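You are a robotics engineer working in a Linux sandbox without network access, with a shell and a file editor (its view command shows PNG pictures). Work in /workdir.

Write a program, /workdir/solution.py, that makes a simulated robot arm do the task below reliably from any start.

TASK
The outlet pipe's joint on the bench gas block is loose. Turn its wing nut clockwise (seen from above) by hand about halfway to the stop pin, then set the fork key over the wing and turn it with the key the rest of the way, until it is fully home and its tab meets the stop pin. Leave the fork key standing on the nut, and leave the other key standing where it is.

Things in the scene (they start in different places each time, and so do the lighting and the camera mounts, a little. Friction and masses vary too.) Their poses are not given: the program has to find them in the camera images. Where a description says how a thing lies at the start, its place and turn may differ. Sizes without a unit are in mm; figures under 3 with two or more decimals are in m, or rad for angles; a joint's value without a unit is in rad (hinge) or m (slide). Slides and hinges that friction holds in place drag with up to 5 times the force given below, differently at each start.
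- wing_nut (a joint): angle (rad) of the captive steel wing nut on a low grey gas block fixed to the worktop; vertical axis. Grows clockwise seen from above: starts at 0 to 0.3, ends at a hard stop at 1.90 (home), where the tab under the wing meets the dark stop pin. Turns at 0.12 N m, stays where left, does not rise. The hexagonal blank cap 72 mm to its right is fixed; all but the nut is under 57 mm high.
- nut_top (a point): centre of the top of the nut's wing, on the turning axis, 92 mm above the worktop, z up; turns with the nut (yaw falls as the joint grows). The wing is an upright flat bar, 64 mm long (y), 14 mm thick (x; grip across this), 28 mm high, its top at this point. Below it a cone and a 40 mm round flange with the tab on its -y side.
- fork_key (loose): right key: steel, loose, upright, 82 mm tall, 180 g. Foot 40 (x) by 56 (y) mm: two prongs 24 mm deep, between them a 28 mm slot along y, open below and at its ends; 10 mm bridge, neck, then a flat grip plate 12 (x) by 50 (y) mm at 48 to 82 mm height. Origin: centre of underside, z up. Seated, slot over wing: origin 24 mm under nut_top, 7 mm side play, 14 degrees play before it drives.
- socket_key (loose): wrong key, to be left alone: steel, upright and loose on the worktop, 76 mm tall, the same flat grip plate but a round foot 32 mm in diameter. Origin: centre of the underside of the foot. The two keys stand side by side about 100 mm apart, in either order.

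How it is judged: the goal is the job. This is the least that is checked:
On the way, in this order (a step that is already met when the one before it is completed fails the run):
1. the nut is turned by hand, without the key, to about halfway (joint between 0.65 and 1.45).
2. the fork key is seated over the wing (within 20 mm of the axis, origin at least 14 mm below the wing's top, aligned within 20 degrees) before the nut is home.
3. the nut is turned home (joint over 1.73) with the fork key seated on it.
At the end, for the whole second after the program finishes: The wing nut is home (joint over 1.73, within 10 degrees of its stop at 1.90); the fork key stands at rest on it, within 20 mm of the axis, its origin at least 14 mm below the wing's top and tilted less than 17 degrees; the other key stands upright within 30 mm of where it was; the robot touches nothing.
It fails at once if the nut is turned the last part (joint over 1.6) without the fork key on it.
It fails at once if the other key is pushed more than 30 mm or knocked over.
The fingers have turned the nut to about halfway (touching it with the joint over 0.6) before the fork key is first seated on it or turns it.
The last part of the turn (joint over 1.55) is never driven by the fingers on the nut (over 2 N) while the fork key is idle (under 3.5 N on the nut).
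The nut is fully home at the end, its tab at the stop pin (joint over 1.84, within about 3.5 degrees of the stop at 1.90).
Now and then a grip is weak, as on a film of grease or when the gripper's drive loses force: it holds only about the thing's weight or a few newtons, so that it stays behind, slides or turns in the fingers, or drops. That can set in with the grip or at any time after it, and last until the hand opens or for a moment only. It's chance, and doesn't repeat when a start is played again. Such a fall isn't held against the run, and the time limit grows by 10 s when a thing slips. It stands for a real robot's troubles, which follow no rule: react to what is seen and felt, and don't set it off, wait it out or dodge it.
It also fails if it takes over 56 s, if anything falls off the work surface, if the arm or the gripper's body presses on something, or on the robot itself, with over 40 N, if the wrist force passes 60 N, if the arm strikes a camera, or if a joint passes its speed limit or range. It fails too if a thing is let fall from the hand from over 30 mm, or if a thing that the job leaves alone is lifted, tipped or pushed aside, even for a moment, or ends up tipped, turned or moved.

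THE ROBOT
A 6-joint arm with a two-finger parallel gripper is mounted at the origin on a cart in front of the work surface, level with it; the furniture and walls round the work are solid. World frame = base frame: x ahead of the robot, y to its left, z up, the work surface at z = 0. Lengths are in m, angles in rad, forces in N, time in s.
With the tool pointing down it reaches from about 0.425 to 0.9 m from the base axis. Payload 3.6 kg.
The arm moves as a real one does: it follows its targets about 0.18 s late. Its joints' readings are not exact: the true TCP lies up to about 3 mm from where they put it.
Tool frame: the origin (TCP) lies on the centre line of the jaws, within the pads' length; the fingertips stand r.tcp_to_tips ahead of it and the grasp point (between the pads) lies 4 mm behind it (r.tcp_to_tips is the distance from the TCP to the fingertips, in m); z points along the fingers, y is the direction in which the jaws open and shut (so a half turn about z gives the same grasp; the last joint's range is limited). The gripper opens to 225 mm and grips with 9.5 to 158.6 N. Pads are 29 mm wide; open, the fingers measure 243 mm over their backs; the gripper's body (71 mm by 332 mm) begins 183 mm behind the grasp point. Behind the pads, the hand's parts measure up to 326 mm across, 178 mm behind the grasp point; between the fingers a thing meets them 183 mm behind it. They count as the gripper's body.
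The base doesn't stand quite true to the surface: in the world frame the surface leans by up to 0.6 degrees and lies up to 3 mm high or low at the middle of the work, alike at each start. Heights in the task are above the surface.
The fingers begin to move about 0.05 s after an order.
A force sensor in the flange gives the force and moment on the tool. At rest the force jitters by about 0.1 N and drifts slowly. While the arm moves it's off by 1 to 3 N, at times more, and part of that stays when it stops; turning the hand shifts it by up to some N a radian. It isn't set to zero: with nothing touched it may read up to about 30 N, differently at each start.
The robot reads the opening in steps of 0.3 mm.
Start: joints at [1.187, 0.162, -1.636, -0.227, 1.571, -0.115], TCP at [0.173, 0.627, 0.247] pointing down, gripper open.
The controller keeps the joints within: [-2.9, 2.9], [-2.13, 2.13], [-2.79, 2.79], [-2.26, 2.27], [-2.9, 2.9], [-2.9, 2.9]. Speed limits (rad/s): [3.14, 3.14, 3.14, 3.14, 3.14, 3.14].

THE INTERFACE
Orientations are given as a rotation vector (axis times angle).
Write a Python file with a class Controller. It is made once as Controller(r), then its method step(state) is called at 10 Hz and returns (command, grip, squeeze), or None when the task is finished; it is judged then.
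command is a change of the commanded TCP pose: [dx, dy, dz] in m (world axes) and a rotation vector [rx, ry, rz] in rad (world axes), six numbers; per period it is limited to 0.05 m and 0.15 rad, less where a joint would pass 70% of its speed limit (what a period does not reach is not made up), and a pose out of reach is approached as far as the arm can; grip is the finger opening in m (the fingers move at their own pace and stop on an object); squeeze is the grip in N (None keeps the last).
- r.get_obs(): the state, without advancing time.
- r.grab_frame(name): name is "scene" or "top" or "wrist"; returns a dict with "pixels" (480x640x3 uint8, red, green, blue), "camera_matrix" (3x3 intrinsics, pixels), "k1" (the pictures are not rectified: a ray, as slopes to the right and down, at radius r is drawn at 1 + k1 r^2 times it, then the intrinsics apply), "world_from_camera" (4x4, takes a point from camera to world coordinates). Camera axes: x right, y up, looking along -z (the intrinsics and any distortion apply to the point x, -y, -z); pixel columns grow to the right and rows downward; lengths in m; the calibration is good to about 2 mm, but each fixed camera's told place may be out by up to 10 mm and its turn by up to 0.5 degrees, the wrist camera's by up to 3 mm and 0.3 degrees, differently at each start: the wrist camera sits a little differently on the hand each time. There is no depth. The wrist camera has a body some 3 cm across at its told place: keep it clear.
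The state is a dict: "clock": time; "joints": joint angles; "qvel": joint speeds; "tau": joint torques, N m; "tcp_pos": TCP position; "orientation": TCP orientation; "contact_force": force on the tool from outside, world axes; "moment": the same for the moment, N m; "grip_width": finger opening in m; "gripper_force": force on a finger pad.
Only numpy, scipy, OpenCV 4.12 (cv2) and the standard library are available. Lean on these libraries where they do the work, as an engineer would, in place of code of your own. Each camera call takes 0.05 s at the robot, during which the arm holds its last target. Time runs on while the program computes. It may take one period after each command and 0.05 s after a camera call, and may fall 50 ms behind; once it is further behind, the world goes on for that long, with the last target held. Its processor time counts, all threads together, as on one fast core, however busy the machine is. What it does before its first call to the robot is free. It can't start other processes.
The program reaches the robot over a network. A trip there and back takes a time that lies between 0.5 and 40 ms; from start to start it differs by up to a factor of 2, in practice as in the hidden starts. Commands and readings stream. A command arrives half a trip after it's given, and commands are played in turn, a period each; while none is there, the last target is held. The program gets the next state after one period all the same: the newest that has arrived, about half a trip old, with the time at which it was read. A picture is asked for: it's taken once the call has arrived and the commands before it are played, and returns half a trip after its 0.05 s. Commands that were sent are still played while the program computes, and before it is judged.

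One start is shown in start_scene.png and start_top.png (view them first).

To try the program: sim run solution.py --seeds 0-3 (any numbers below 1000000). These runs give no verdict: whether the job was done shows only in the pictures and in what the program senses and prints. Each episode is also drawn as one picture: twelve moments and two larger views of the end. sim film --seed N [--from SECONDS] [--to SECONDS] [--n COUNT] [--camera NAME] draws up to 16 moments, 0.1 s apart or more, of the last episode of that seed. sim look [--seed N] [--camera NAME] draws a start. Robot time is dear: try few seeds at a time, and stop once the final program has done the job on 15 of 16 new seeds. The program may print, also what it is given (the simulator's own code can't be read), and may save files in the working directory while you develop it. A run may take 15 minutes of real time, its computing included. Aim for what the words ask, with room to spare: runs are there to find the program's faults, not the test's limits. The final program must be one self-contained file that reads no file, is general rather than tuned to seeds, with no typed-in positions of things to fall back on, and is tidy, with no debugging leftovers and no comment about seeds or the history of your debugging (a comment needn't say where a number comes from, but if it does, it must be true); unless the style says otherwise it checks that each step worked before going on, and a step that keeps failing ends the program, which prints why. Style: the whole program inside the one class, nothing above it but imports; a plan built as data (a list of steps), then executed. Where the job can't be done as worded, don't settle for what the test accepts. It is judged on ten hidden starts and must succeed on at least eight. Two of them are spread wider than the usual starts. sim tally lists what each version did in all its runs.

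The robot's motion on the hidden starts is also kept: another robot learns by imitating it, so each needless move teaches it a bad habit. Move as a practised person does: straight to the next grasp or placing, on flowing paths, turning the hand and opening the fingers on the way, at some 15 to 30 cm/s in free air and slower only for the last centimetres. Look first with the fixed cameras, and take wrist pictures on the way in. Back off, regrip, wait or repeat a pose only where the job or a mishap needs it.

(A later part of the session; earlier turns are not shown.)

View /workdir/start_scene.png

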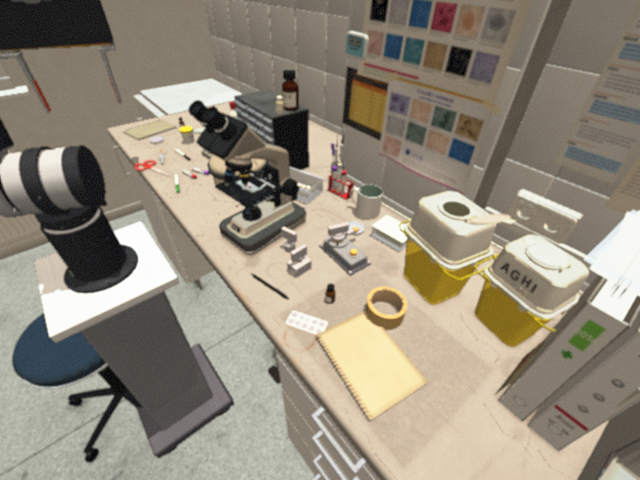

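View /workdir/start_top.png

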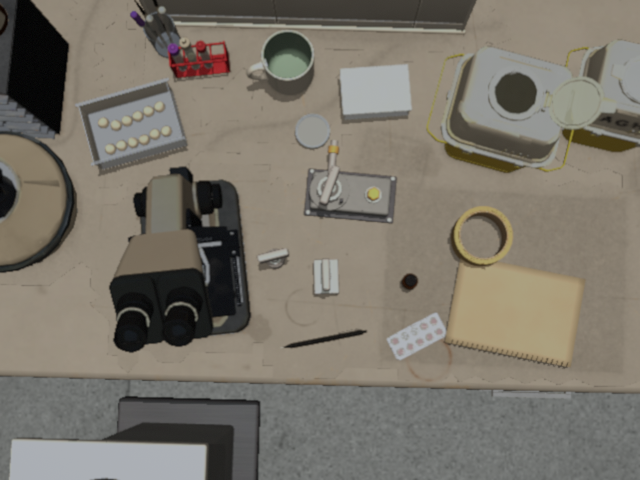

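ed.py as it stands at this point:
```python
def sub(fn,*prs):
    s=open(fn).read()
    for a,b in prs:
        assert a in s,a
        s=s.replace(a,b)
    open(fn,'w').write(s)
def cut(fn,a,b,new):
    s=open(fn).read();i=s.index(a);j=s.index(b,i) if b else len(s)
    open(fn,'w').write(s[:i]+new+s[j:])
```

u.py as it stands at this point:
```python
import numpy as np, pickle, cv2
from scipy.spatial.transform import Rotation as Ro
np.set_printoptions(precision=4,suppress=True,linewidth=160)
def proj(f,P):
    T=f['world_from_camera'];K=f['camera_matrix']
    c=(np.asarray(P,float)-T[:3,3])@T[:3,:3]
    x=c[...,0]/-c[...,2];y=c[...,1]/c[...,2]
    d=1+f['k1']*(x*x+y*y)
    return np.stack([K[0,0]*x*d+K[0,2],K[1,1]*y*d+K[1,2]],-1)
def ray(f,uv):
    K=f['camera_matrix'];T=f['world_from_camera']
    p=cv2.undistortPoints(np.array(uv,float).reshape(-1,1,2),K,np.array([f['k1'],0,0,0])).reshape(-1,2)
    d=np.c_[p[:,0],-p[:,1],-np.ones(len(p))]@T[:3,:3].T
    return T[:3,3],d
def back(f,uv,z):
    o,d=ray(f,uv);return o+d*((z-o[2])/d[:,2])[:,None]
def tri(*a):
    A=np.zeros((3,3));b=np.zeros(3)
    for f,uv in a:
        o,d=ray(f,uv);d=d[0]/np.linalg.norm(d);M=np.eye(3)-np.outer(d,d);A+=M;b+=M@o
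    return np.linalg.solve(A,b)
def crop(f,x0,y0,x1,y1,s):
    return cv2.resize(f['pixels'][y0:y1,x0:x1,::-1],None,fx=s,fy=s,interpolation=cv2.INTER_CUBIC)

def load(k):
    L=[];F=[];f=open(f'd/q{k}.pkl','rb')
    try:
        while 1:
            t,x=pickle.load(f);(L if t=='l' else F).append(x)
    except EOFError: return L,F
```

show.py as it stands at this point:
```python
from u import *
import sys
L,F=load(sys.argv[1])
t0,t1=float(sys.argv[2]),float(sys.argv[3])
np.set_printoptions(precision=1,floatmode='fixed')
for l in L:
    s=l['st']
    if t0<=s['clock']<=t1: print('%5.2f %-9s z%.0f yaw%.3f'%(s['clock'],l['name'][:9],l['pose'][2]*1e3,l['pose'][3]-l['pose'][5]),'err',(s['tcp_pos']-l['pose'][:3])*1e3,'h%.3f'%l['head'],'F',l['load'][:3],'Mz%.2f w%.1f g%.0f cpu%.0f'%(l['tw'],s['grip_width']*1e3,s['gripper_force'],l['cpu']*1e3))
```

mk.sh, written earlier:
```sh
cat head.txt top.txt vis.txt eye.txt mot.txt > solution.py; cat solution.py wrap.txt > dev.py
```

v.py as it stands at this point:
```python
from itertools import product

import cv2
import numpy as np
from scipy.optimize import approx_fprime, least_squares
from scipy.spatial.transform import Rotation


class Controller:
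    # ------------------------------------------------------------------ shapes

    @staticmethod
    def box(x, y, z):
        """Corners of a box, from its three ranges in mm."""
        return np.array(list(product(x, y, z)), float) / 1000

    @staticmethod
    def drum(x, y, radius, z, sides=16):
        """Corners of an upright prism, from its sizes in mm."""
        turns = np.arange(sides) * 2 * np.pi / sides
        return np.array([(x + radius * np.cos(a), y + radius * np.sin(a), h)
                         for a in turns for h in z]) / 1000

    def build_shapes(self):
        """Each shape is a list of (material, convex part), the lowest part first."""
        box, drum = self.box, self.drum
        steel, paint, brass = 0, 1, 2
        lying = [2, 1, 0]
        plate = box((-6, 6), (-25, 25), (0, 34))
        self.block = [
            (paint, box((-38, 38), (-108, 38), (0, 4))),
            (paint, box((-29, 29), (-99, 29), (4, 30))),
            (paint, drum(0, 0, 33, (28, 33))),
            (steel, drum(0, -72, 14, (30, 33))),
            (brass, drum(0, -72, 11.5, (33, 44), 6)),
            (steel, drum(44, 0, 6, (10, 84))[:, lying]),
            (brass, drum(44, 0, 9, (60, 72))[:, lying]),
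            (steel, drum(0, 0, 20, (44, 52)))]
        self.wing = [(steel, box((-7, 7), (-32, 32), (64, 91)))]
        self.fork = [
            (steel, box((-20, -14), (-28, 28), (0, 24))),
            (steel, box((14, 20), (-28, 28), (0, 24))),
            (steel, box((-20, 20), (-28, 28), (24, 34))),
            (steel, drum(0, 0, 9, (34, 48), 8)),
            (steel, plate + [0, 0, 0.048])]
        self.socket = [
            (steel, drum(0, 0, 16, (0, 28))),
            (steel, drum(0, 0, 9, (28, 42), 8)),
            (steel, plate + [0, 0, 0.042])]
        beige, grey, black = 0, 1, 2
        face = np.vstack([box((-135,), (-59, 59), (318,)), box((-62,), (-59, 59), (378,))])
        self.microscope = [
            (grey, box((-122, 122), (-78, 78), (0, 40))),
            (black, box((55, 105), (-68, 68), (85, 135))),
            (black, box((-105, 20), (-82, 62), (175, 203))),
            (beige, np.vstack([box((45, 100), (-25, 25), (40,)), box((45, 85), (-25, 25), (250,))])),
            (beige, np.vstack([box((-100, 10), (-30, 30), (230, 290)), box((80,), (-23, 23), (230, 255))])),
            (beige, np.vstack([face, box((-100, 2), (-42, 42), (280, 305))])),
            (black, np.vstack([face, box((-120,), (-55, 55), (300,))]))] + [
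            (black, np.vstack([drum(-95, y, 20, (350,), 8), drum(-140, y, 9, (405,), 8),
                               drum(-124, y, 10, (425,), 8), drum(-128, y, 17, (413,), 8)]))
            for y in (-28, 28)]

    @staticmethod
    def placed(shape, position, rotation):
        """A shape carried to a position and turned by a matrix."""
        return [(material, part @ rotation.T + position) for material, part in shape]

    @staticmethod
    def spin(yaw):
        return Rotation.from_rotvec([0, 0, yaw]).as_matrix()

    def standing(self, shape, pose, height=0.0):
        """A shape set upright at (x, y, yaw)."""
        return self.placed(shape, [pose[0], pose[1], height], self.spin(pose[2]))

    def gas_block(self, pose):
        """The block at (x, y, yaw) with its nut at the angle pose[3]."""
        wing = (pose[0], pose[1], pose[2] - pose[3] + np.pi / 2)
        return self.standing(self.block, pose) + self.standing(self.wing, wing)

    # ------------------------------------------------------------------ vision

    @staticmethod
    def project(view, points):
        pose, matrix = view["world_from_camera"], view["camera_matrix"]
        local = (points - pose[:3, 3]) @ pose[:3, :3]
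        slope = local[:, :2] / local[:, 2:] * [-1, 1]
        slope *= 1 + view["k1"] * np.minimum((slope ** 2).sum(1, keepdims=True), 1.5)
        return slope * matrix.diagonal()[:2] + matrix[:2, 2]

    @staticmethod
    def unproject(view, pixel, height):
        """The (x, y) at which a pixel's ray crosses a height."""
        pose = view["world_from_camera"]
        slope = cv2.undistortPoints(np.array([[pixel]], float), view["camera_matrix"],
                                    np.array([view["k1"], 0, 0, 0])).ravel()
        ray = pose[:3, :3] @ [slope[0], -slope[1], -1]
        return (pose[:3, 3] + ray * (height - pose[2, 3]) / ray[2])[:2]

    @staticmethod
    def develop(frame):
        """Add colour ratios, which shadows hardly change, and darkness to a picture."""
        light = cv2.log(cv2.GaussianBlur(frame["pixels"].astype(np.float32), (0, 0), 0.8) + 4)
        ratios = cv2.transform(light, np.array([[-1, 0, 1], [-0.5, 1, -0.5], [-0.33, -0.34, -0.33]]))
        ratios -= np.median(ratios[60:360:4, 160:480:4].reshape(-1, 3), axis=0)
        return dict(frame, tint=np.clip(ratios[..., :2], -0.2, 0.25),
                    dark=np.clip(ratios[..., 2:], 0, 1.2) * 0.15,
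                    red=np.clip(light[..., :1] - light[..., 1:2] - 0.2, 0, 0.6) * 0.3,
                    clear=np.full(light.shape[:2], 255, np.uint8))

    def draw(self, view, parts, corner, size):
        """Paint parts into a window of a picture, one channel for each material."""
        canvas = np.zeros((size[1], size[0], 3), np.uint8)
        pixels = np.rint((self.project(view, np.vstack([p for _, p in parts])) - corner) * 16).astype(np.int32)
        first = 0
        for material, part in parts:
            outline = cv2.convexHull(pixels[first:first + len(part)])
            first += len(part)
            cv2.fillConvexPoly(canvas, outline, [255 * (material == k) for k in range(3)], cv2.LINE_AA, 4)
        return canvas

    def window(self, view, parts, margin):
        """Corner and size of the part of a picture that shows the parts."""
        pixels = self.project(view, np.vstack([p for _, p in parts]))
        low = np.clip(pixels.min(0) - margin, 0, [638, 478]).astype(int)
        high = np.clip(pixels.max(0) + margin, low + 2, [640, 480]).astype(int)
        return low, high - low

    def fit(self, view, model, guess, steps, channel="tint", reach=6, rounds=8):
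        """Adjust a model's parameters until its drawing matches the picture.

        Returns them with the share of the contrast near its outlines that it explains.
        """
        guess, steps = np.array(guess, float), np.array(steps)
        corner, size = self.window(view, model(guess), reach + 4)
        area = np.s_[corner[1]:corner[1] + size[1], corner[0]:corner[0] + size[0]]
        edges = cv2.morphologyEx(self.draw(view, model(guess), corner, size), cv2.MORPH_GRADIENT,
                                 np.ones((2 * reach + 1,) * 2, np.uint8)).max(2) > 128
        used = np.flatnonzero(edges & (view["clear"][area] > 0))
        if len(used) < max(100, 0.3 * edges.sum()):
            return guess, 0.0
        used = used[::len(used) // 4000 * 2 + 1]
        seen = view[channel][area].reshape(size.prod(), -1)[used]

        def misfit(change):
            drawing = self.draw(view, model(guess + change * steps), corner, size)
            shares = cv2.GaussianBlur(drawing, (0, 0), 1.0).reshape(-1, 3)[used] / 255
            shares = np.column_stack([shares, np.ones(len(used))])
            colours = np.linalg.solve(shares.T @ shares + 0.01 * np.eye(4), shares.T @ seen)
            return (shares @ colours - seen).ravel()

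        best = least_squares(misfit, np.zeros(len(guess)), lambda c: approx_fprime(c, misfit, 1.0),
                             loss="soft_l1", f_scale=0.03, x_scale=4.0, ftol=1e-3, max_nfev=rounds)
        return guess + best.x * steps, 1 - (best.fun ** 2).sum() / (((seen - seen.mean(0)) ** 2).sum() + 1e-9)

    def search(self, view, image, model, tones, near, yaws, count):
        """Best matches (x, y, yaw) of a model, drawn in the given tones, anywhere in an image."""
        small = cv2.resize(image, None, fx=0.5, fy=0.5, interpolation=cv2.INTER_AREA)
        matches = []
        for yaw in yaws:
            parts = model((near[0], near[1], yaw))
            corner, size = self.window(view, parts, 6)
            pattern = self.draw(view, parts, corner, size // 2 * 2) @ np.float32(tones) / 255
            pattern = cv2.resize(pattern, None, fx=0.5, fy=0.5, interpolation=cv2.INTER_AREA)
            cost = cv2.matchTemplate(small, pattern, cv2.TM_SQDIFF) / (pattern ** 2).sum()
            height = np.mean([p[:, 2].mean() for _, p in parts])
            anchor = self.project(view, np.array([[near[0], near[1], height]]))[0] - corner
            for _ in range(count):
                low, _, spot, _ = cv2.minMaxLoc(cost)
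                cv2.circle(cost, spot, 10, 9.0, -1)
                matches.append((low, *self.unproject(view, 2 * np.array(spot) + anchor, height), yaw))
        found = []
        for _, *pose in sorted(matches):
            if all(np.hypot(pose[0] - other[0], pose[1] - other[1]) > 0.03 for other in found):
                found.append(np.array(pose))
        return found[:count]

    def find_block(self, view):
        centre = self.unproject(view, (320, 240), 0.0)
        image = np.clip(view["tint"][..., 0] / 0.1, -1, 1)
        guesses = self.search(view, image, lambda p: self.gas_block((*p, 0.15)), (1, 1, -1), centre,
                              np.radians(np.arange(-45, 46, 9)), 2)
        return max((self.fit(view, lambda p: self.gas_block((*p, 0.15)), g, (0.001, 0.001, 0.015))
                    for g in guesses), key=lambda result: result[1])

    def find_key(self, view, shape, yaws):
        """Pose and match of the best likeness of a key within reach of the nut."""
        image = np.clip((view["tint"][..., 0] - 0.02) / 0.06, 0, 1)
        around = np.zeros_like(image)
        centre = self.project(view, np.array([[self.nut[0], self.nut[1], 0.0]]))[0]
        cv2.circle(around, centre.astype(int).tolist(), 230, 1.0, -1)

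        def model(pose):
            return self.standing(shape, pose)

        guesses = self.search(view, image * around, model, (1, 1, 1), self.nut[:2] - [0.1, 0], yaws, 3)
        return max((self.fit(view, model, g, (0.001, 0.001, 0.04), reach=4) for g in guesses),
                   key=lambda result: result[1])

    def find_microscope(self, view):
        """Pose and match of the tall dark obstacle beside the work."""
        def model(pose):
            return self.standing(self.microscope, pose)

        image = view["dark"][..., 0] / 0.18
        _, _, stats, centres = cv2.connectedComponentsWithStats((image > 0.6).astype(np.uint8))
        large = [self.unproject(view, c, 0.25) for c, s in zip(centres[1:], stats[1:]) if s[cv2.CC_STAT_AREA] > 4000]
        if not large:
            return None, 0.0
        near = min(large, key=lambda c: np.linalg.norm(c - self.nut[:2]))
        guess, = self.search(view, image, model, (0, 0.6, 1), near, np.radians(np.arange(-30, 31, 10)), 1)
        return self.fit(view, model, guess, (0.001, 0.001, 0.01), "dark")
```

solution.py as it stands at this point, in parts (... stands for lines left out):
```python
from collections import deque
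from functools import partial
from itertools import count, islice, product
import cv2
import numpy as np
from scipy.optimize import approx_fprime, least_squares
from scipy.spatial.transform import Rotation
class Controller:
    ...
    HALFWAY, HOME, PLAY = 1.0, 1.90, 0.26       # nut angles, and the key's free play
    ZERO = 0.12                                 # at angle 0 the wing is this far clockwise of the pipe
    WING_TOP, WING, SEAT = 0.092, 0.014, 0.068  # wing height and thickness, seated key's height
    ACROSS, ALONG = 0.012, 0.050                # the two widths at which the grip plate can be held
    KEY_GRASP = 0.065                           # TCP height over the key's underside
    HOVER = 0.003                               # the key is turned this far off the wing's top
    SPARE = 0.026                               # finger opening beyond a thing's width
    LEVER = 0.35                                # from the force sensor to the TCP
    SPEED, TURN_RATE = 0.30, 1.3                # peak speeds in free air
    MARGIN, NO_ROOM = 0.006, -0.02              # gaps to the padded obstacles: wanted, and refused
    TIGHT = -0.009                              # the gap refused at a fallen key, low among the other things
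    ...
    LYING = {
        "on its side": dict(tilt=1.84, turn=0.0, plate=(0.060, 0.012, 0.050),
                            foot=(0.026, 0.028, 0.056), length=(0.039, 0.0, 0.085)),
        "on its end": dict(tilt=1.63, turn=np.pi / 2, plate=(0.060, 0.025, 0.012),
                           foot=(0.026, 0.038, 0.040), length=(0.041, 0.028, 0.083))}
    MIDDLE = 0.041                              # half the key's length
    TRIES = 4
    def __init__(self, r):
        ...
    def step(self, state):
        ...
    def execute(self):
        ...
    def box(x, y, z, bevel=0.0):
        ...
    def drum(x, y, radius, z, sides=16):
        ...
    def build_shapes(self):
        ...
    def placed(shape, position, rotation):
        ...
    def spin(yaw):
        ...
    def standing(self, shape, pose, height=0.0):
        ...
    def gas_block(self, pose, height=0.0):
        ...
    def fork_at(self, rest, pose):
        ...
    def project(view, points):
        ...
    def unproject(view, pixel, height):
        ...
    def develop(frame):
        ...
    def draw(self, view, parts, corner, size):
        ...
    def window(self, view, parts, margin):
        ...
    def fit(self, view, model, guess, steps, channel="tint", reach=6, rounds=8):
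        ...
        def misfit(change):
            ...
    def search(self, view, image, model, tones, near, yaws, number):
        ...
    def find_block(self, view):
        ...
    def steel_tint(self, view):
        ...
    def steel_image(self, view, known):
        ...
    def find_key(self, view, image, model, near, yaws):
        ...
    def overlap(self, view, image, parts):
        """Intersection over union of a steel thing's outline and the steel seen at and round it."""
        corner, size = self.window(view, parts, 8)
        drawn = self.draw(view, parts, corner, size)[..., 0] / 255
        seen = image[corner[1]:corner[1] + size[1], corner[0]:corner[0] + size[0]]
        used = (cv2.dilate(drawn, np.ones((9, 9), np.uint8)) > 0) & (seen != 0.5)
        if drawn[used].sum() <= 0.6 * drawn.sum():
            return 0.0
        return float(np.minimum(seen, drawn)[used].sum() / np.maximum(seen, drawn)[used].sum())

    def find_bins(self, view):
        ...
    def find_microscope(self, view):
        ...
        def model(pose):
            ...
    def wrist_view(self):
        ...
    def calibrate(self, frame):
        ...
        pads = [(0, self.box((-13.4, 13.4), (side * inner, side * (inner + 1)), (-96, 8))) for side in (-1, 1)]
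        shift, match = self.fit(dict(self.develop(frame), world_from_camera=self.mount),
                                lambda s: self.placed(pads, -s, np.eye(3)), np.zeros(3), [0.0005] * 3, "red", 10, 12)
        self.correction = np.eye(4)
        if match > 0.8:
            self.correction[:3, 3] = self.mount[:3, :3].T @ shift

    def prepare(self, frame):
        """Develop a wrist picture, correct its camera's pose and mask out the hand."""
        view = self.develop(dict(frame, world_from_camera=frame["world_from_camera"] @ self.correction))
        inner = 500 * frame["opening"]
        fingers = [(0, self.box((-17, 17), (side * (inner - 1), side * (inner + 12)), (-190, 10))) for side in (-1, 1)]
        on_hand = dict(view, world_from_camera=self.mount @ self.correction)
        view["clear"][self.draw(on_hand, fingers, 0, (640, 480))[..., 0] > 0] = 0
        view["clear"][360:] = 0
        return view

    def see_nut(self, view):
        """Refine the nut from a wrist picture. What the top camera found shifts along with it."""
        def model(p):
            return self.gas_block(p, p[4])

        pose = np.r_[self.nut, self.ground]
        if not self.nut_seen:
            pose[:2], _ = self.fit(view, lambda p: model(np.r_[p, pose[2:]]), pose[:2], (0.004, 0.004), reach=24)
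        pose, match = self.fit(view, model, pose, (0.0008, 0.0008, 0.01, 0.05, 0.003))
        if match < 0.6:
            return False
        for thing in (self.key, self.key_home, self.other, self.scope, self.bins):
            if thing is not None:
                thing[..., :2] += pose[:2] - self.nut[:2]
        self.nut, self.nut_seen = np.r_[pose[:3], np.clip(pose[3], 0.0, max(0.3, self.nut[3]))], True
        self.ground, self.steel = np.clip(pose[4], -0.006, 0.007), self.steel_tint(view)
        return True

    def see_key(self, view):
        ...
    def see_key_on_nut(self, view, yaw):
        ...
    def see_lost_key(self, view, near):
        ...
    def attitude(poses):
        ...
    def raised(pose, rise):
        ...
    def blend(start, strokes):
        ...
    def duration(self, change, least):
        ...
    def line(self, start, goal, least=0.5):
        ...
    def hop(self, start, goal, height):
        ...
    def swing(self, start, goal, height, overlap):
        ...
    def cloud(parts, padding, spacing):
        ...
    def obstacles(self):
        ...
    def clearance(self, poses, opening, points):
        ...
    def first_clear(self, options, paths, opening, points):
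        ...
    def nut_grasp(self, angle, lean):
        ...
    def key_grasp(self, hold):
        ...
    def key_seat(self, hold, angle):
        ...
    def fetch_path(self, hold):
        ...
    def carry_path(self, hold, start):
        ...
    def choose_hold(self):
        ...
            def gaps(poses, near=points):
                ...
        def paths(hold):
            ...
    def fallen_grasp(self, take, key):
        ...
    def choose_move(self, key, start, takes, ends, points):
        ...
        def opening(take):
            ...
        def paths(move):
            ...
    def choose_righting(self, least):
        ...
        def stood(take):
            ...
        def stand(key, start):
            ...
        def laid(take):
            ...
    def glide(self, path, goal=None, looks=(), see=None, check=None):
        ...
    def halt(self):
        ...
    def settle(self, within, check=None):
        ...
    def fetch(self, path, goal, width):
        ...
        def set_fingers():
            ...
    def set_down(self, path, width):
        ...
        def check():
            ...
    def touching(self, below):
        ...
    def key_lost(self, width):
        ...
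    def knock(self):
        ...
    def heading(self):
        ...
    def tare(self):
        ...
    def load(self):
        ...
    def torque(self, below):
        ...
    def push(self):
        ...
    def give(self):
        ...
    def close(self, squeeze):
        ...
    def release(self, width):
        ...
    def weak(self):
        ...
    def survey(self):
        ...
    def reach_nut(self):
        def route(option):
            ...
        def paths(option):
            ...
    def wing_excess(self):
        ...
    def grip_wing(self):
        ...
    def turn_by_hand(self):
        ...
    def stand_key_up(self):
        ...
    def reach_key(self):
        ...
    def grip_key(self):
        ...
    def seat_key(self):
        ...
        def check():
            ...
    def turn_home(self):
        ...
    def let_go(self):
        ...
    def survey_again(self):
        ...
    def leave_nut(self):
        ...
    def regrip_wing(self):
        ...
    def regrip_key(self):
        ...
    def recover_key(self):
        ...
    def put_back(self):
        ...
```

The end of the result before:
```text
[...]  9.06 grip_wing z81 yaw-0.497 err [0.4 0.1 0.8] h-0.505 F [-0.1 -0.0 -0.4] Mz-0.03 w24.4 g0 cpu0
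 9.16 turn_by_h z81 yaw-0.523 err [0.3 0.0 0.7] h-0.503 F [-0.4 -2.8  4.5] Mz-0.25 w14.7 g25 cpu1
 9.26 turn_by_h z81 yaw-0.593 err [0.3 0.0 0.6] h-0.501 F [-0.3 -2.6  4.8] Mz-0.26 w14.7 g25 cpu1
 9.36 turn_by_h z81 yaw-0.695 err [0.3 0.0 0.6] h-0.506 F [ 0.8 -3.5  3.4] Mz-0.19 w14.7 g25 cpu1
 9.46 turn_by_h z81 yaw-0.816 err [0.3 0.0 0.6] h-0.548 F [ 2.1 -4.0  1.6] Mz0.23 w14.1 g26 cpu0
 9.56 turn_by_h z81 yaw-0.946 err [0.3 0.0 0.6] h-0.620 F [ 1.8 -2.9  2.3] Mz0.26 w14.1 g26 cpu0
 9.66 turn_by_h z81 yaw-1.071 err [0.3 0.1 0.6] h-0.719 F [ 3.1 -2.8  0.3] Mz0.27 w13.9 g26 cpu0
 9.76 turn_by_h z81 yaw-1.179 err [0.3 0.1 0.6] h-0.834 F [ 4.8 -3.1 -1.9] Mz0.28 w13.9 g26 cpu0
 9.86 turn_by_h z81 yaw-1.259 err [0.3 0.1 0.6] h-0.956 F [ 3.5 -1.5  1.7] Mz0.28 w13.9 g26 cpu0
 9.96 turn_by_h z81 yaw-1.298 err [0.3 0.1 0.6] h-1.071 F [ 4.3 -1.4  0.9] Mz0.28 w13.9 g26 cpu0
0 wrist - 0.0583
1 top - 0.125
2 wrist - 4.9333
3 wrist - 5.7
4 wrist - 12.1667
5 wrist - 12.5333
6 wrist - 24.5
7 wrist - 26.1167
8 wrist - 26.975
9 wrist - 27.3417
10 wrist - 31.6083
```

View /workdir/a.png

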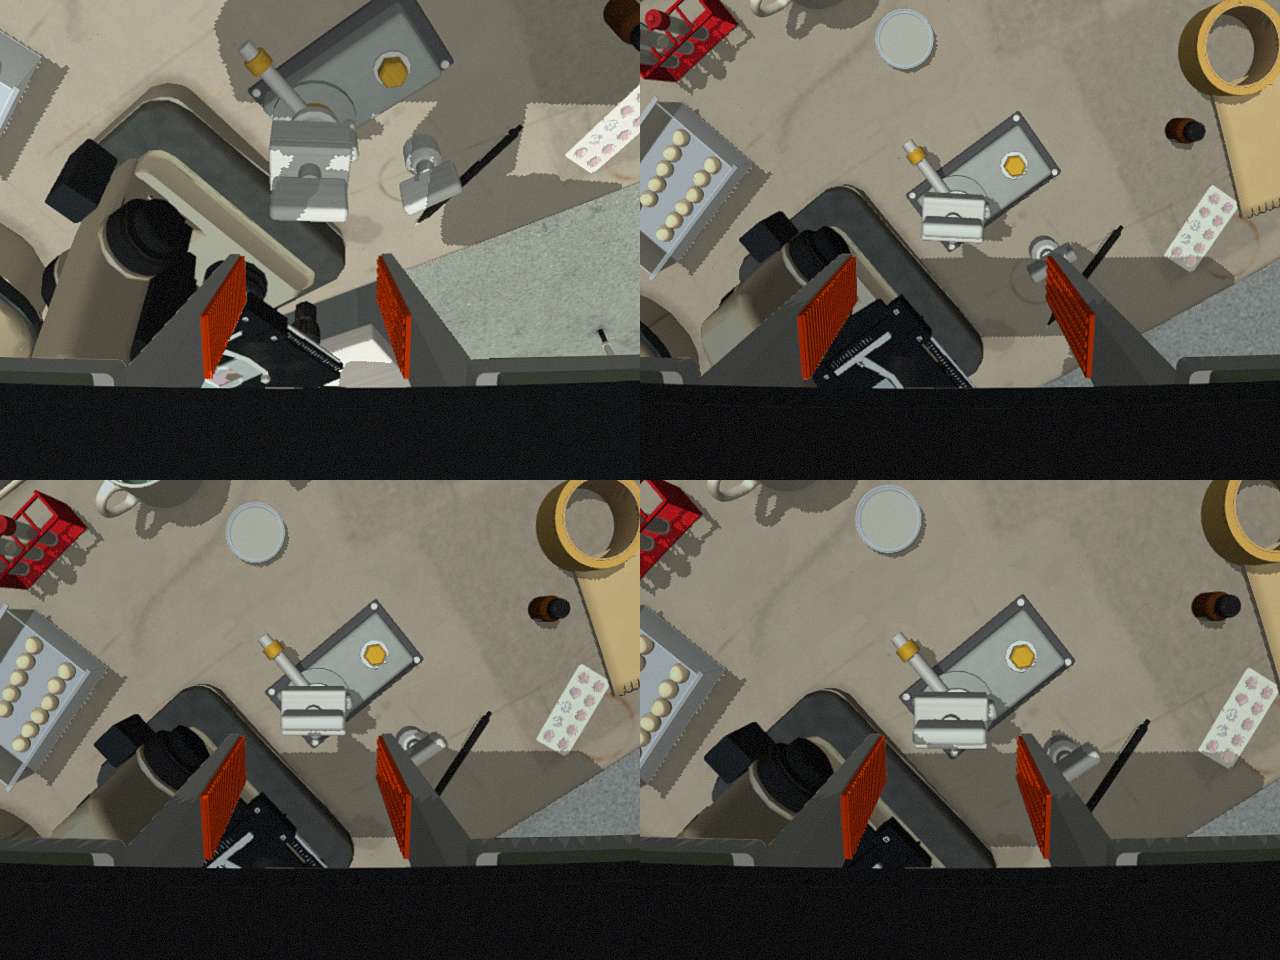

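```bash
cd /workdir && grep -n "develop" *.txt && cat > e.py <<'EOF'
from ed import *
sub('vis.txt',('''    def develop(frame):
        """Add colour ratios, which shadows hardly change, and darkness to a picture."""
''','''    def develop(frame, worktop=np.s_[60:360, 160:480]):
        """Add colour ratios, which shadows hardly change, and darkness, both relative to the worktop's."""
'''),
('np.median(ratios[60:360:4, 160:480:4].reshape(-1, 3), axis=0)','np.median(ratios[worktop].reshape(-1, 3)[::13], axis=0)'),
('''        corner, size = self.window(view, parts, 8)
        drawn = self.draw(view, parts, corner, size)[..., 0] / 255
''','''        corner, size = self.window(view, parts, 12)
        drawn = self.draw(view, parts, corner, size)[..., 0] / 255
        rim = 2 * max(int(np.sqrt(drawn.sum()) / 8), 4) + 1
'''),('np.ones((9, 9), np.uint8)','np.ones((rim, rim), np.uint8)'))
import glob
fn=[f for f in ('vis.txt','eye.txt') if 'def prepare' in open(f).read()][0]
cut(fn,'    def prepare','    def see_nut','''    def prepare(self, frame):
        """Develop a wrist picture, correct its camera's pose and mask out the hand."""
        frame = dict(frame, world_from_camera=frame["world_from_camera"] @ self.correction)
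        inner = 500 * frame["opening"]
        fingers = [(0, self.box((-17, 17), (side * (inner - 1), side * (inner + 12)), (-190, 10))) for side in (-1, 1)]
        on_hand = dict(frame, world_from_camera=self.mount @ self.correction)
        hand = self.draw(on_hand, fingers, 0, (640, 480))[..., 0] > 0
        hand[360:] = True
        patch = self.standing([(0, self.box((-120, 140), (-220, 20), (0,)))], self.nut)
        worktop = (self.draw(frame, patch, 0, (640, 480))[..., 0] > 0) & ~hand
        view = self.develop(frame, worktop if worktop.sum() > 8000 else ~hand)
        view["clear"][hand] = 0
        return view

''')
EOF
python e.py; cp dev.py old_dev.py; sh mk.sh; cat > t12.py <<'EOF'
from u import *
import glob,importlib,sys,io,contextlib
import old_dev,dev
for k in sys.argv[1:]:
  L,F=load(k)
  for mod in (old_dev,dev):
    c=mod._Base(None); c.state=L[0]['st']
    fr=lambda f:dict(f,opening=f['st']['grip_width'])
    with contextlib.redirect_stdout(io.StringIO()):
        c.calibrate(fr(F[0])); v=c.develop(F[1]); p,_=c.find_block(v); c.nut=np.r_[p,.15]
        c.see_nut(c.prepare(fr(F[2]))); c.see_nut(c.prepare(fr(F[3])))
    out=[]
    for f in F[2:]:
        v=c.prepare(fr(f)); m=c.draw(v,c.standing(c.block[1:2],c.nut),0,(640,480))[...,1]>0
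        out.append('%.3f'%np.median(v['tint'][...,0][m]) if m.any() else '-')
    print(k,mod.__name__,'steel %.3f'%c.steel,c.nut,out)
    if k=='6815': c.see_key_on_nut(c.prepare(fr(F[6])),-0.514)
EOF
OPENBLAS_NUM_THREADS=1 python t12.py 6815 1648 4995 1257 3640 3705
```

```text
eye.txt:15:        shift, match = self.fit(dict(self.develop(frame), world_from_camera=self.mount),
eye.txt:24:        view = self.develop(dict(frame, world_from_camera=frame["world_from_camera"] @ self.correction))
mot.txt:384:        frame, view = self.wrist_view(), self.develop(self.r.grab_frame("top"))
vis.txt:109:    def develop(frame):
6815 old_dev steel 0.108 [ 0.4977 -0.2748  0.1314  0.025 ] ['0.165', '0.129', '0.171', '0.173', '0.075', '0.168', '0.169', '0.169', '0.168']
on nut [ 0.0027  0.0017 -0.0625] 4642 0.32766049116760015
6815 dev steel 0.146 [ 0.4977 -0.2747  0.1315  0.0203] ['0.171', '0.167', '0.168', '0.168', '0.160', '0.171', '0.172', '0.171', '0.171']
on nut [ 0.0027  0.0015 -0.0569] 4620 0.9956709956709957
1648 old_dev steel 0.096 [ 0.6293 -0.2944 -0.1774  0.265 ] ['0.137', '0.135', '0.141', '0.146', '0.134']
1648 dev steel 0.099 [ 0.6294 -0.2945 -0.1779  0.2601] ['0.138', '0.137', '0.138', '0.139', '0.140']
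4995 old_dev steel 0.117 [ 0.5789 -0.3436 -0.1008  0.2962] ['0.163', '0.171', '0.163', '0.166', '0.168', '0.148', '0.162', '0.172', '0.143', '0.153', '0.154', '0.164', '0.154', '0.154', '0.154', '0.167', '0.217', '0.210']
4995 dev steel 0.122 [ 0.579  -0.3436 -0.1004  0.3   ] ['0.171', '0.175', '0.167', '0.169', '0.171', '0.152', '0.165', '0.175', '0.127', '0.142', '0.158', '0.167', '0.153', '0.151', '0.150', '0.169', '0.202', '0.184']
1257 old_dev steel 0.157 [ 0.5723 -0.3482  0.1497  0.0561] ['0.158', '0.162', '0.156', '0.153', '0.162', '0.163', '0.163', '0.163']
1257 dev steel 0.157 [ 0.5723 -0.3482  0.1502  0.0578] ['0.165', '0.162', '0.163', '0.158', '0.159', '0.160', '0.160', '0.160']
3640 old_dev steel 0.093 [ 0.5456 -0.3623 -0.1975  0.2257] ['0.171', '0.170', '0.170', '0.169', '0.168']
3640 dev steel 0.093 [ 0.5455 -0.3623 -0.1968  0.2116] ['0.172', '0.171', '0.171', '0.168', '0.170']
3705 old_dev steel 0.083 [ 0.5766 -0.3107  0.0509  0.1835] ['0.132', '0.124', '0.120', '0.132', '0.121']
3705 dev steel 0.087 [ 0.5767 -0.3107  0.0481  0.1822] ['0.137', '0.128', '0.123', '0.137', '0.127']
```

```bash
cd /workdir && rm old_dev.py; sed "s/^FAULT = None/FAULT = ('open','seat_key',9,2)/" dev.py > devf.py; sim run devf.py --seeds 5,8 | cut -c1-260
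```

```text
seed 5: ran (37.61 s, 0.93 s of it while the program computed)
  peaks (forces smoothed over 0.04 s; joint_speed as a share of its limit): {'wrist_N': 10.88, 'joint_speed': 0.49}
  printed:
    LOG 8522
    pads [-0.0024 -0.0004 -0.0001] 0.9638388889487741
    survey [ 0.5795 -0.3442 -0.1179  0.15  ] [ 0.4698 -0.3488  2.6368] [ 0.3978 -0.4142  0.0376] [ 0.4528 -0.1347  0.1509] 0.9687852203191323 0.8736979582907507
    nut option (np.float64(0.12217304763960307), 0.38, 1.1) 0.03482725500146707
    nut 5.025 [ 0.5797 -0.3433 -0.1037  0.2621 -0.0025] 0.946205645032136
    nut 5.7917 [ 0.5789 -0.3436 -0.1016  0.297  -0.0034] 0.9605124950699501
    turned [ 0.5789 -0.3436 -0.1016  1.    ] 0.0
    hold {'grip': np.float64(-4.71238898038469), 'lean': np.float64(0.17453292519943295), 'seat': 0.0, 'width': 0.012, 'extra': 0, 'cost': np.float64(1.161288492454695)} 0.007328555769056805
    key 10.3583 standing [ 0.4693 -0.3481  2.6368] [ 0.4693 -0.3483  2.6429] 0.9125223592481937
    key 10.7167 standing [ 0.4693 -0.3483  2.6429] [ 0.4693 -0.3483  2.645 ] 0.9042729976435048
    13.1 s, seat the key: the key slipped from the fingers
    finds [('standing', array([ 0.4845, -0.3449,  0.152 ]), 0.8047347658261831), ('on its side', array([ 0.4634, -0.3491,  3.427 ]), 0.9592714714719386), ('on its end', None, 0.0)]
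    righting {'by': 'plate', 'grip': -3.141592653589793, 'lean': -0.545, 'key': array([ 0.4693, -0.3481,  0.3416]), 'place': array([ 0.4787, -0.3448,  0.0596, -2.8   ,  1.045 ,  0.    ]), 'cost': np.float64(2.254910619514341), 'height': 0.33} -0.00346474020548
    key 17.65 on its side [ 0.4634 -0.3491  3.427 ] [ 0.463  -0.3491  3.4218] 0.8543522262310765
    key 18.0167 on its side [ 0.463  -0.3491  3.4218] [ 0.4627 -0.3489  3.4216] 0.844011318770606
    hold {'grip': np.float64(-1.5707963267948966), 'lean': np.float64(0.3141592653589793), 'seat': 0.0, 'width': 0.012, 'extra': 0, 'cost': np.float64(1.4026151143432224)} 0.011609912632281148
    key 29.5833 standing [ 0.4693 -0.3481  0.3416] [ 0.4717 -0.3487  0.34  ] 0.9476779255060945
    key 29.9417 standing [ 0.4717 -0.3487  0.34  ] [ 0.4716 -0.3488  0.3384] 0.9316730634565467
    home -0.024388948040251712 0.7809336088973198 0.38093360889731975
    on nut [ 0.003   0.0027 -0.006 ] 1737 1.0
    Done: the nut is at its stop, with the fork key standing on it.
seed 8: ran (32.07 s, 4.78 s of it while the program computed)
  peaks (forces smoothed over 0.04 s; joint_speed as a share of its limit): {'wrist_N': 29.52, 'joint_speed': 0.4}
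  printed:
    LOG 8446
    pads [0.0006 0.0012 0.0016] 0.9584393410449331
    survey [ 0.5753 -0.3524  0.1314  0.15  ] [ 0.3952 -0.3782 -0.0863] [ 0.4329 -0.4479  2.9624] [ 0.4521 -0.1375  0.1369] 0.9514756252527445 0.8633927094715717
    nut option (np.float64(0.12217304763960307), 0.38, 1.1) 0.026977078687903867
    nut 5.1417 [ 0.5729 -0.3484  0.1457  0.0681 -0.0023] 0.8542625497484321
    nut 5.9083 [ 0.5724 -0.3481  0.1501  0.0551 -0.004 ] 0.8473072117656982
    turned [ 0.5724 -0.3481  0.1501  1.    ] 0.0
    hold {'grip': np.float64(-1.5707963267948966), 'lean': np.float64(0.0), 'seat': 0.0, 'width': 0.012, 'extra': 0, 'cost': np.float64(0.7131834892230218)} 0.011422692624378762
    key 10.475 standing [ 0.3923 -0.374  -0.0863] [ 0.3927 -0.3736 -0.0812] 0.9569514063985735
    key 10.8417 standing [ 0.3927 -0.3736 -0.0812] [ 0.3934 -0.3733 -0.079 ] 0.9273562945308754
    12.4 s, seat the key: the grip has gone weak
    key 13.3417 standing [ 0.3934 -0.3733 -0.079 ] [ 0.3895 -0.369  -0.0886] 0.8972944989014697
    hold {'grip': np.float64(-1.5707963267948966), 'lean': np.float64(0.0), 'seat': 0.0, 'width': 0.012, 'extra': 0, 'cost': np.float64(0.5096596071054935)} 0.010842787005329264
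    key 14.025 standing [ 0.3895 -0.369  -0.0886] [ 0.3894 -0.369  -0.0905] 0.8949280398069419
    key 14.3917 standing [ 0.3894 -0.369  -0.0905] [ 0.3894 -0.3691 -0.0917] 0.9009027085998472
    16.4 s, seat the key: the key slipped from the fingers
    finds [('standing', array([ 0.3466, -0.3593,  2.1113]), 0.7008144937049652), ('on its side', array([ 0.3307, -0.353 ,  2.4942]), 0.8849435727102578), ('on its end', None, 0.0)]
    righting {'by': 'length', 'grip': -4.71238898038469, 'lean': 0.3, 'key': array([ 0.3923, -0.374 ,  3.4832]), 'place': array([ 0.3942, -0.3733,  0.012 , -1.2292,  0.3   ,  0.    ]), 'cost': np.float64(1.497804192512833), 'height': 0.2} 0.019751731868262616
    key 19.9917 on its side [ 0.3307 -0.353   2.4942] [ 0.3345 -0.3505  2.4173] 0.4789043806652299
    key 20.3583 on its side [ 0.3307 -0.353   2.4942] [ 0.3356 -0.3514  2.4046] 0.44852399250213404
    20.6 s, stand the key up if it has fallen: the wrist camera does not see it
    finds [('standing', array([ 0.3499, -0.3675,  2.4709]), 0.8011263436301355), ('on its side', array([ 0.3345, -0.3511,  2.4377]), 0.867752595925069), ('on its end', None, 0.0)]
    righting {'by': 'length', 'grip': -4.71238898038469, 'lean': 0.3, 'key': array([ 0.3923, -0.374 ,  3.4832]), 'place': array([ 0.3942, -0.3733,  0.012 , -1.2292,  0.3   ,  0.    ]), 'cost': np.float64(1.5091008162684694), 'height': 0.2} 0.019751731868262616
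    key 23.3167 on its side [ 0.3345 -0.3511  2.4377] [ 0.3356 -0.3506  2.4277] 0.5651247955308027
    key 23.675 on its side [ 0.3345 -0.3511  2.4377] [ 0.3357 -0.3515  2.4143] 0.510652934589864
    23.9 s, stand the key up if it has fallen: the wrist camera does not see it
    finds [('standing', array([ 0.3503, -0.3671,  2.4727]), 0.7988058940626042), ('on its side', array([ 0.3347, -0.3513,  2.4404]), 0.8703856062317292), ('on its end', None, 0.0)]
    righting {'by': 'length', 'grip': -4.71238898038469, 'lean': 0.3, 'key': array([ 0.3923, -0.374 ,  3.4832]), 'place': array([ 0.3942, -0.3733,  0.012 , -1.2292,  0.3   ,  0.    ]), 'cost': np.float64(1.5085624898844594), 'height': 0.2} 0.019751731868262616
    key 26.7583 on its side [ 0.3347 -0.3513  2.4404] [ 0.3356 -0.3508  2.4262] 0.5790150784056047
    key 27.125 on its side [ 0.3347 -0.3513  2.4404] [ 0.3357 -0.3515  2.4102] 0.5155679226924123
    27.3 s, stand the key up if it has fallen: the wrist camera does not see it
    finds [('standing', array([ 0.3501, -0.3674,  2.4734]), 0.8073517336809439), ('on its side', array([ 0.3346, -0.3514,  2.442 ]), 0.8727474694293823), ('on its end', None, 0.0)]
    righting {'by': 'length', 'grip': -4.71238898038469, 'lean': 0.3, 'key': array([ 0.3923, -0.374 ,  3.4832]), 'place': array([ 0.3942, -0.3733,  0.012 , -1.2292,  0.3   ,  0.    ]), 'cost': np.float64(1.508243487250007), 'height': 0.2} 0.019751731868262616
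    key 30.1833 on its side [ 0.3346 -0.3514  2.442 ] [ 0.3357 -0.3506  2.428 ] 0.5695900037893156
    key 30.55 on its side [ 0.3346 -0.3514  2.442 ] [ 0.336  -0.3515  2.4053] 0.5115531742398145
    30.8 s, stand the key up if it has fallen: the wrist camera does not see it
    Giving up at 'stand the key up if it has fallen': the wrist camera does not see it
seed 5 drawn, picture: /workdir/pics/film_29_5.png
seed 8 drawn, picture: /workdir/pics/film_29_8.png
2 run
```

```bash
cd /workdir && python show.py 8446 11.5 16.6 | cut -c1-130; python show.py 1257 11.5 13.6 | cut -c1-130; python - <<'EOF'
from u import *
L,F=load('8446')
for i,f in enumerate(F): print(i,f['name'],f['step'],f['st']['clock'])
cv2.imwrite('a.png',np.vstack([np.hstack([F[i]['pixels'][...,::-1] for i in p]) for p in ((6,9),(10,11))]))
EOF
```

View /workdir/a.png

```text
11.54 reach_key z61 yaw-1.650 err [-0.1 -0.3  5.1] h-1.653 F [0.6 1.3 0.2] Mz0.14 w37.9 g0 cpu1
11.64 grip_key  z61 yaw-1.650 err [-0.1 -0.2  2.4] h-1.653 F [ 0.0 -0.0 -0.0] Mz-0.00 w37.9 g0 cpu0
11.74 grip_key  z61 yaw-1.650 err [-0.3 -0.3  1.3] h-1.653 F [0.0 0.1 1.1] Mz0.01 w36.6 g0 cpu0
11.84 grip_key  z61 yaw-1.650 err [-0.3 -0.4  1.0] h-1.653 F [0.1 0.2 1.3] Mz0.01 w25.5 g0 cpu0
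11.94 grip_key  z61 yaw-1.650 err [-0.3 -0.4  0.8] h-1.653 F [ 0.9 -0.1  2.1] Mz0.02 w12.5 g0 cpu0
12.04 seat_key  z68 yaw-1.650 err [-0.3 -0.4 -5.8] h-1.653 F [-0.2  0.5  2.6] Mz0.01 w11.9 g16 cpu0
12.14 seat_key  z85 yaw-1.650 err [ -0.3  -0.4 -22.8] h-1.653 F [-0.1  0.0  2.3] Mz0.00 w11.9 g16 cpu1
12.24 seat_key  z108 yaw-1.650 err [ -1.4   0.9 -46.2] h-1.653 F [ 0.2 -0.6 -1.3] Mz0.01 w11.9 g16 cpu0
12.34 seat_key  z133 yaw-1.649 err [ -3.9   3.9 -65.3] h-1.653 F [ 0.0  0.2 -3.4] Mz-0.00 w11.9 g16 cpu0
12.44 recover_k z105 yaw-1.649 err [  0.0   0.0 -20.5] h-1.653 F [ 0.0 -0.3 -1.6] Mz0.03 w8.9 g0 cpu0
12.54 recover_k z85 yaw-1.649 err [ 1.0 -1.3 20.8] h-1.653 F [ 0.3 -0.3  6.6] Mz0.02 w1.1 g0 cpu0
12.64 recover_k z110 yaw-1.649 err [0.0 0.0 0.0] h-1.653 F [-0.1  0.3  3.4] Mz0.04 w0.6 g0 cpu0
12.74 recover_k z110 yaw-1.649 err [-0.2  0.3 -8.6] h-1.653 F [ 0.1 -0.1 -4.0] Mz0.01 w0.6 g0 cpu0
12.84 recover_k z114 yaw-1.649 err [ -1.2   1.5 -14.4] h-1.652 F [0.2 0.0 0.2] Mz0.01 w0.6 g0 cpu0
12.94 recover_k z123 yaw-1.649 err [ -2.3   2.9 -20.5] h-1.651 F [ 0.0  0.0 -1.3] Mz0.02 w1.9 g0 cpu0
13.04 recover_k z133 yaw-1.649 err [ -1.5   1.9 -25.6] h-1.650 F [ 0.1 -0.2 -1.8] Mz0.02 w13.0 g0 cpu0
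13.14 recover_k z142 yaw-1.649 err [ -1.0   1.2 -27.1] h-1.650 F [ 0.1 -0.1 -1.0] Mz0.02 w26.0 g0 cpu0
13.24 recover_k z146 yaw-1.649 err [ -0.5   0.6 -21.3] h-1.650 F [ 0.1 -0.0 -0.3] Mz0.01 w36.3 g0 cpu0
13.34 reach_key z146 yaw-1.650 err [ -0.1   0.1 -11.9] h-1.650 F [0.1 0.0 0.6] Mz0.02 w37.7 g0 cpu53
13.56 reach_key z146 yaw-1.652 err [ 0.4 -0.5 -1.1] h-1.650 F [0.1 0.0 0.9] Mz0.01 w37.9 g0 cpu0
13.66 reach_key z146 yaw-1.654 err [ 0.7 -1.0 -0.2] h-1.650 F [ 0.1 -0.0  0.6] Mz-0.00 w37.9 g0 cpu0
13.76 reach_key z144 yaw-1.657 err [ 1.0 -1.4  2.2] h-1.650 F [0.1 0.0 0.2] Mz0.01 w37.9 g0 cpu0
13.86 reach_key z139 yaw-1.659 err [ 1.4 -1.9  8.3] h-1.650 F [0.1 0.0 0.7] Mz0.01 w37.9 g0 cpu6
14.03 reach_key z131 yaw-1.660 err [ 1.7 -1.9 16.7] h-1.650 F [ 0.6 -0.4  2.5] Mz0.03 w37.9 g0 cpu21
14.12 reach_key z120 yaw-1.660 err [ 1.6 -1.6 25.2] h-1.654 F [0.1 0.1 0.8] Mz0.02 w37.9 g0 cpu0
14.22 reach_key z109 yaw-1.661 err [ 1.6 -1.6 31.7] h-1.656 F [0.1 0.1 2.7] Mz0.01 w37.9 g0 cpu4
14.39 reach_key z98 yaw-1.661 err [ 0.6 -0.2 28.8] h-1.659 F [-0.1  0.2  1.0] Mz0.01 w37.9 g0 cpu20
14.49 reach_key z87 yaw-1.662 err [ 0.6 -0.2 31.7] h-1.660 F [0.1 0.1 1.4] Mz0.01 w37.9 g0 cpu0
14.59 reach_key z77 yaw-1.662 err [ 0.5 -0.0 31.4] h-1.660 F [0.1 0.0 1.6] Mz0.02 w37.9 g0 cpu0
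14.69 reach_key z68 yaw-1.662 err [ 0.5  0.1 28.6] h-1.660 F [0.1 0.1 0.8] Mz0.01 w37.9 g0 cpu0
14.79 reach_key z63 yaw-1.662 err [ 0.4  0.1 23.4] h-1.661 F [ 0.1  0.1 -0.1] Mz0.01 w37.9 g0 cpu0
14.89 reach_key z61 yaw-1.662 err [ 0.3  0.2 16.0] h-1.661 F [ 0.1  0.0 -1.4] Mz0.02 w37.9 g0 cpu0
14.99 reach_key z61 yaw-1.662 err [0.3 0.3 8.6] h-1.661 F [ 0.1 -0.0  0.8] Mz0.02 w37.9 g0 cpu0
15.09 grip_key  z61 yaw-1.662 err [0.2 0.4 3.9] h-1.662 F [0.0 0.0 0.0] Mz0.00 w37.9 g0 cpu0
15.19 grip_key  z61 yaw-1.662 err [0.2 0.4 1.8] h-1.662 F [0.0 0.1 0.5] Mz0.03 w36.6 g0 cpu0
15.29 grip_key  z61 yaw-1.662 err [0.3 0.3 1.1] h-1.662 F [0.0 0.1 1.4] Mz0.02 w25.5 g0 cpu0
15.39 grip_key  z61 yaw-1.662 err [0.3 0.3 0.8] h-1.662 F [ 1.5 -0.3  1.1] Mz0.05 w12.5 g1 cpu0
15.49 seat_key  z68 yaw-1.662 err [ 0.4  0.2 -5.8] h-1.662 F [-0.7  1.0  3.5] Mz0.00 w11.9 g16 cpu1
15.59 seat_key  z85 yaw-1.662 err [  0.4   0.2 -22.7] h-1.662 F [-0.8  1.0  3.6] Mz0.00 w11.9 g16 cpu0
15.69 seat_key  z108 yaw-1.662 err [ -0.6   1.4 -45.9] h-1.662 F [ 0.4 -0.8 -0.0] Mz0.04 w11.9 g16 cpu0
15.79 seat_key  z133 yaw-1.662 err [ -3.4   4.7 -65.4] h-1.662 F [-0.3  0.3 -6.3] Mz0.03 w11.9 g16 cpu0
15.89 seat_key  z156 yaw-1.633 err [-10.6   3.2 -71.9] h-1.662 F [ 0.0 -0.1 -3.5] Mz0.02 w11.9 g16 cpu0
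15.99 seat_key  z173 yaw-1.567 err [-27.3   0.4 -67.2] h-1.662 F [-0.4 -0.1 -4.3] Mz0.01 w11.9 g16 cpu0
16.09 seat_key  z180 yaw-1.475 err [-47.8  -3.1 -50.7] h-1.656 F [-1.0 -0.3 -0.4] Mz0.01 w13.3 g0 cpu0
16.19 seat_key  z180 yaw-1.367 err [-65.4  -6.0 -30.0] h-1.617 F [-0.8 -0.3  1.4] Mz0.01 w14.7 g0 cpu0
16.29 seat_key  z180 yaw-1.255 err [-77.0  -8.1 -13.2] h-1.550 F [-0.6  0.0  3.5] Mz-0.01 w13.3 g0 cpu0
16.39 recover_k z185 yaw-1.255 err [-53.2  -5.9  -9.9] h-1.460 F [-0.3 -0.1  1.3] Mz-0.02 w3.3 g0 cpu4
16.49 recover_k z198 yaw-1.255 err [-27.4  -2.8 -20.2] h-1.361 F [ 1.5  0.0 -0.6] Mz0.03 w2.5 g0 cpu1
16.59 recover_k z215 yaw-1.255 err [-11.7  -0.3 -35.2] h-1.301 F [ 1.0  0.1 -1.0] Mz0.00 w13.3 g0 cpu0
11.53 reach_key z61 yaw-1.652 err [ 0.0 -0.2  5.1] h-1.653 F [ 0.5  1.3 -0.2] Mz0.14 w37.9 g0 cpu0
11.63 grip_key  z61 yaw-1.652 err [-0.1 -0.2  2.4] h-1.653 F [0.0 0.0 0.0] Mz0.00 w37.9 g0 cpu0
11.73 grip_key  z61 yaw-1.652 err [-0.3 -0.4  1.4] h-1.653 F [-0.1  0.1  1.1] Mz0.00 w36.6 g0 cpu0
11.83 grip_key  z61 yaw-1.652 err [-0.3 -0.4  1.0] h-1.653 F [-0.0  0.1  1.1] Mz-0.01 w25.5 g0 cpu0
11.93 grip_key  z61 yaw-1.652 err [-0.3 -0.4  0.8] h-1.653 F [ 0.9 -0.1  2.0] Mz0.00 w12.5 g0 cpu0
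12.03 seat_key  z68 yaw-1.652 err [-0.3 -0.4 -5.8] h-1.653 F [-0.3  0.5  2.8] Mz0.01 w11.9 g16 cpu0
12.13 seat_key  z85 yaw-1.652 err [ -0.2  -0.4 -22.8] h-1.653 F [-0.3  0.7  3.4] Mz-0.00 w11.9 g16 cpu0
12.23 seat_key  z108 yaw-1.652 err [ -1.3   0.8 -46.1] h-1.653 F [ 0.3 -0.8 -0.4] Mz0.01 w11.9 g16 cpu0
12.33 seat_key  z133 yaw-1.652 err [ -4.0   4.0 -65.4] h-1.653 F [-0.3  0.4 -5.0] Mz-0.00 w11.9 g16 cpu0
12.43 seat_key  z156 yaw-1.622 err [-11.3   2.4 -71.9] h-1.653 F [ 0.0 -0.1 -2.6] Mz0.02 w11.9 g16 cpu1
12.53 seat_key  z173 yaw-1.555 err [-28.1  -0.9 -67.1] h-1.653 F [-0.4 -0.2 -3.1] Mz-0.01 w11.9 g16 cpu0
12.63 seat_key  z180 yaw-1.461 err [-48.5  -4.5 -50.7] h-1.646 F [-1.0 -0.3 -1.0] Mz-0.04 w11.9 g16 cpu0
12.73 seat_key  z180 yaw-1.352 err [-66.1  -7.6 -30.3] h-1.606 F [-1.0 -0.3 -0.1] Mz-0.02 w11.9 g16 cpu1
12.83 seat_key  z180 yaw-1.240 err [-77.4  -9.9 -13.5] h-1.537 F [-0.8 -0.2  2.4] Mz-0.03 w11.9 g16 cpu0
12.93 seat_key  z180 yaw-1.134 err [-81.2 -11.1  -5.1] h-1.446 F [-0.4 -0.1 -0.7] Mz-0.04 w11.9 g16 cpu0
13.03 seat_key  z179 yaw-1.046 err [-77.3 -10.5  -1.3] h-1.343 F [-0.1 -0.0 -1.8] Mz-0.02 w13.3 g0 cpu0
13.13 seat_key  z175 yaw-0.988 err [-64.8  -8.9   3.0] h-1.237 F [ 0.3 -0.0  0.0] Mz-0.05 w14.7 g0 cpu0
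13.23 seat_key  z171 yaw-0.969 err [-44.1  -6.0   7.3] h-1.139 F [ 0.6  0.1 -0.7] Mz-0.05 w13.3 g0 cpu0
13.33 recover_k z176 yaw-0.969 err [-23.7  -2.9  -0.2] h-1.062 F [ 1.0  0.1 -0.1] Mz-0.06 w3.3 g0 cpu6
13.43 recover_k z190 yaw-0.969 err [-11.8  -0.3 -18.1] h-1.013 F [ 0.6  0.2 -1.5] Mz-0.07 w2.5 g0 cpu0
13.53 recover_k z210 yaw-0.969 err [ -5.1   0.1 -36.4] h-0.988 F [ 0.5 -0.0 -1.9] Mz-0.06 w13.3 g0 cpu1
0 wrist - 0.0583
1 top - 0.1167
2 wrist - 5.0417
3 wrist - 5.8083
4 wrist - 10.375
5 wrist - 10.7417
6 wrist - 13.4
7 wrist - 13.925
8 wrist - 14.2917
9 wrist - 17.4583
10 wrist - 19.8917
11 wrist - 20.2583
12 wrist - 21.625
13 wrist - 23.2167
14 wrist - 23.575
15 wrist - 24.9417
16 wrist - 26.6583
17 wrist - 27.025
18 wrist - 28.3917
19 wrist - 30.0833
20 wrist - 30.45
```

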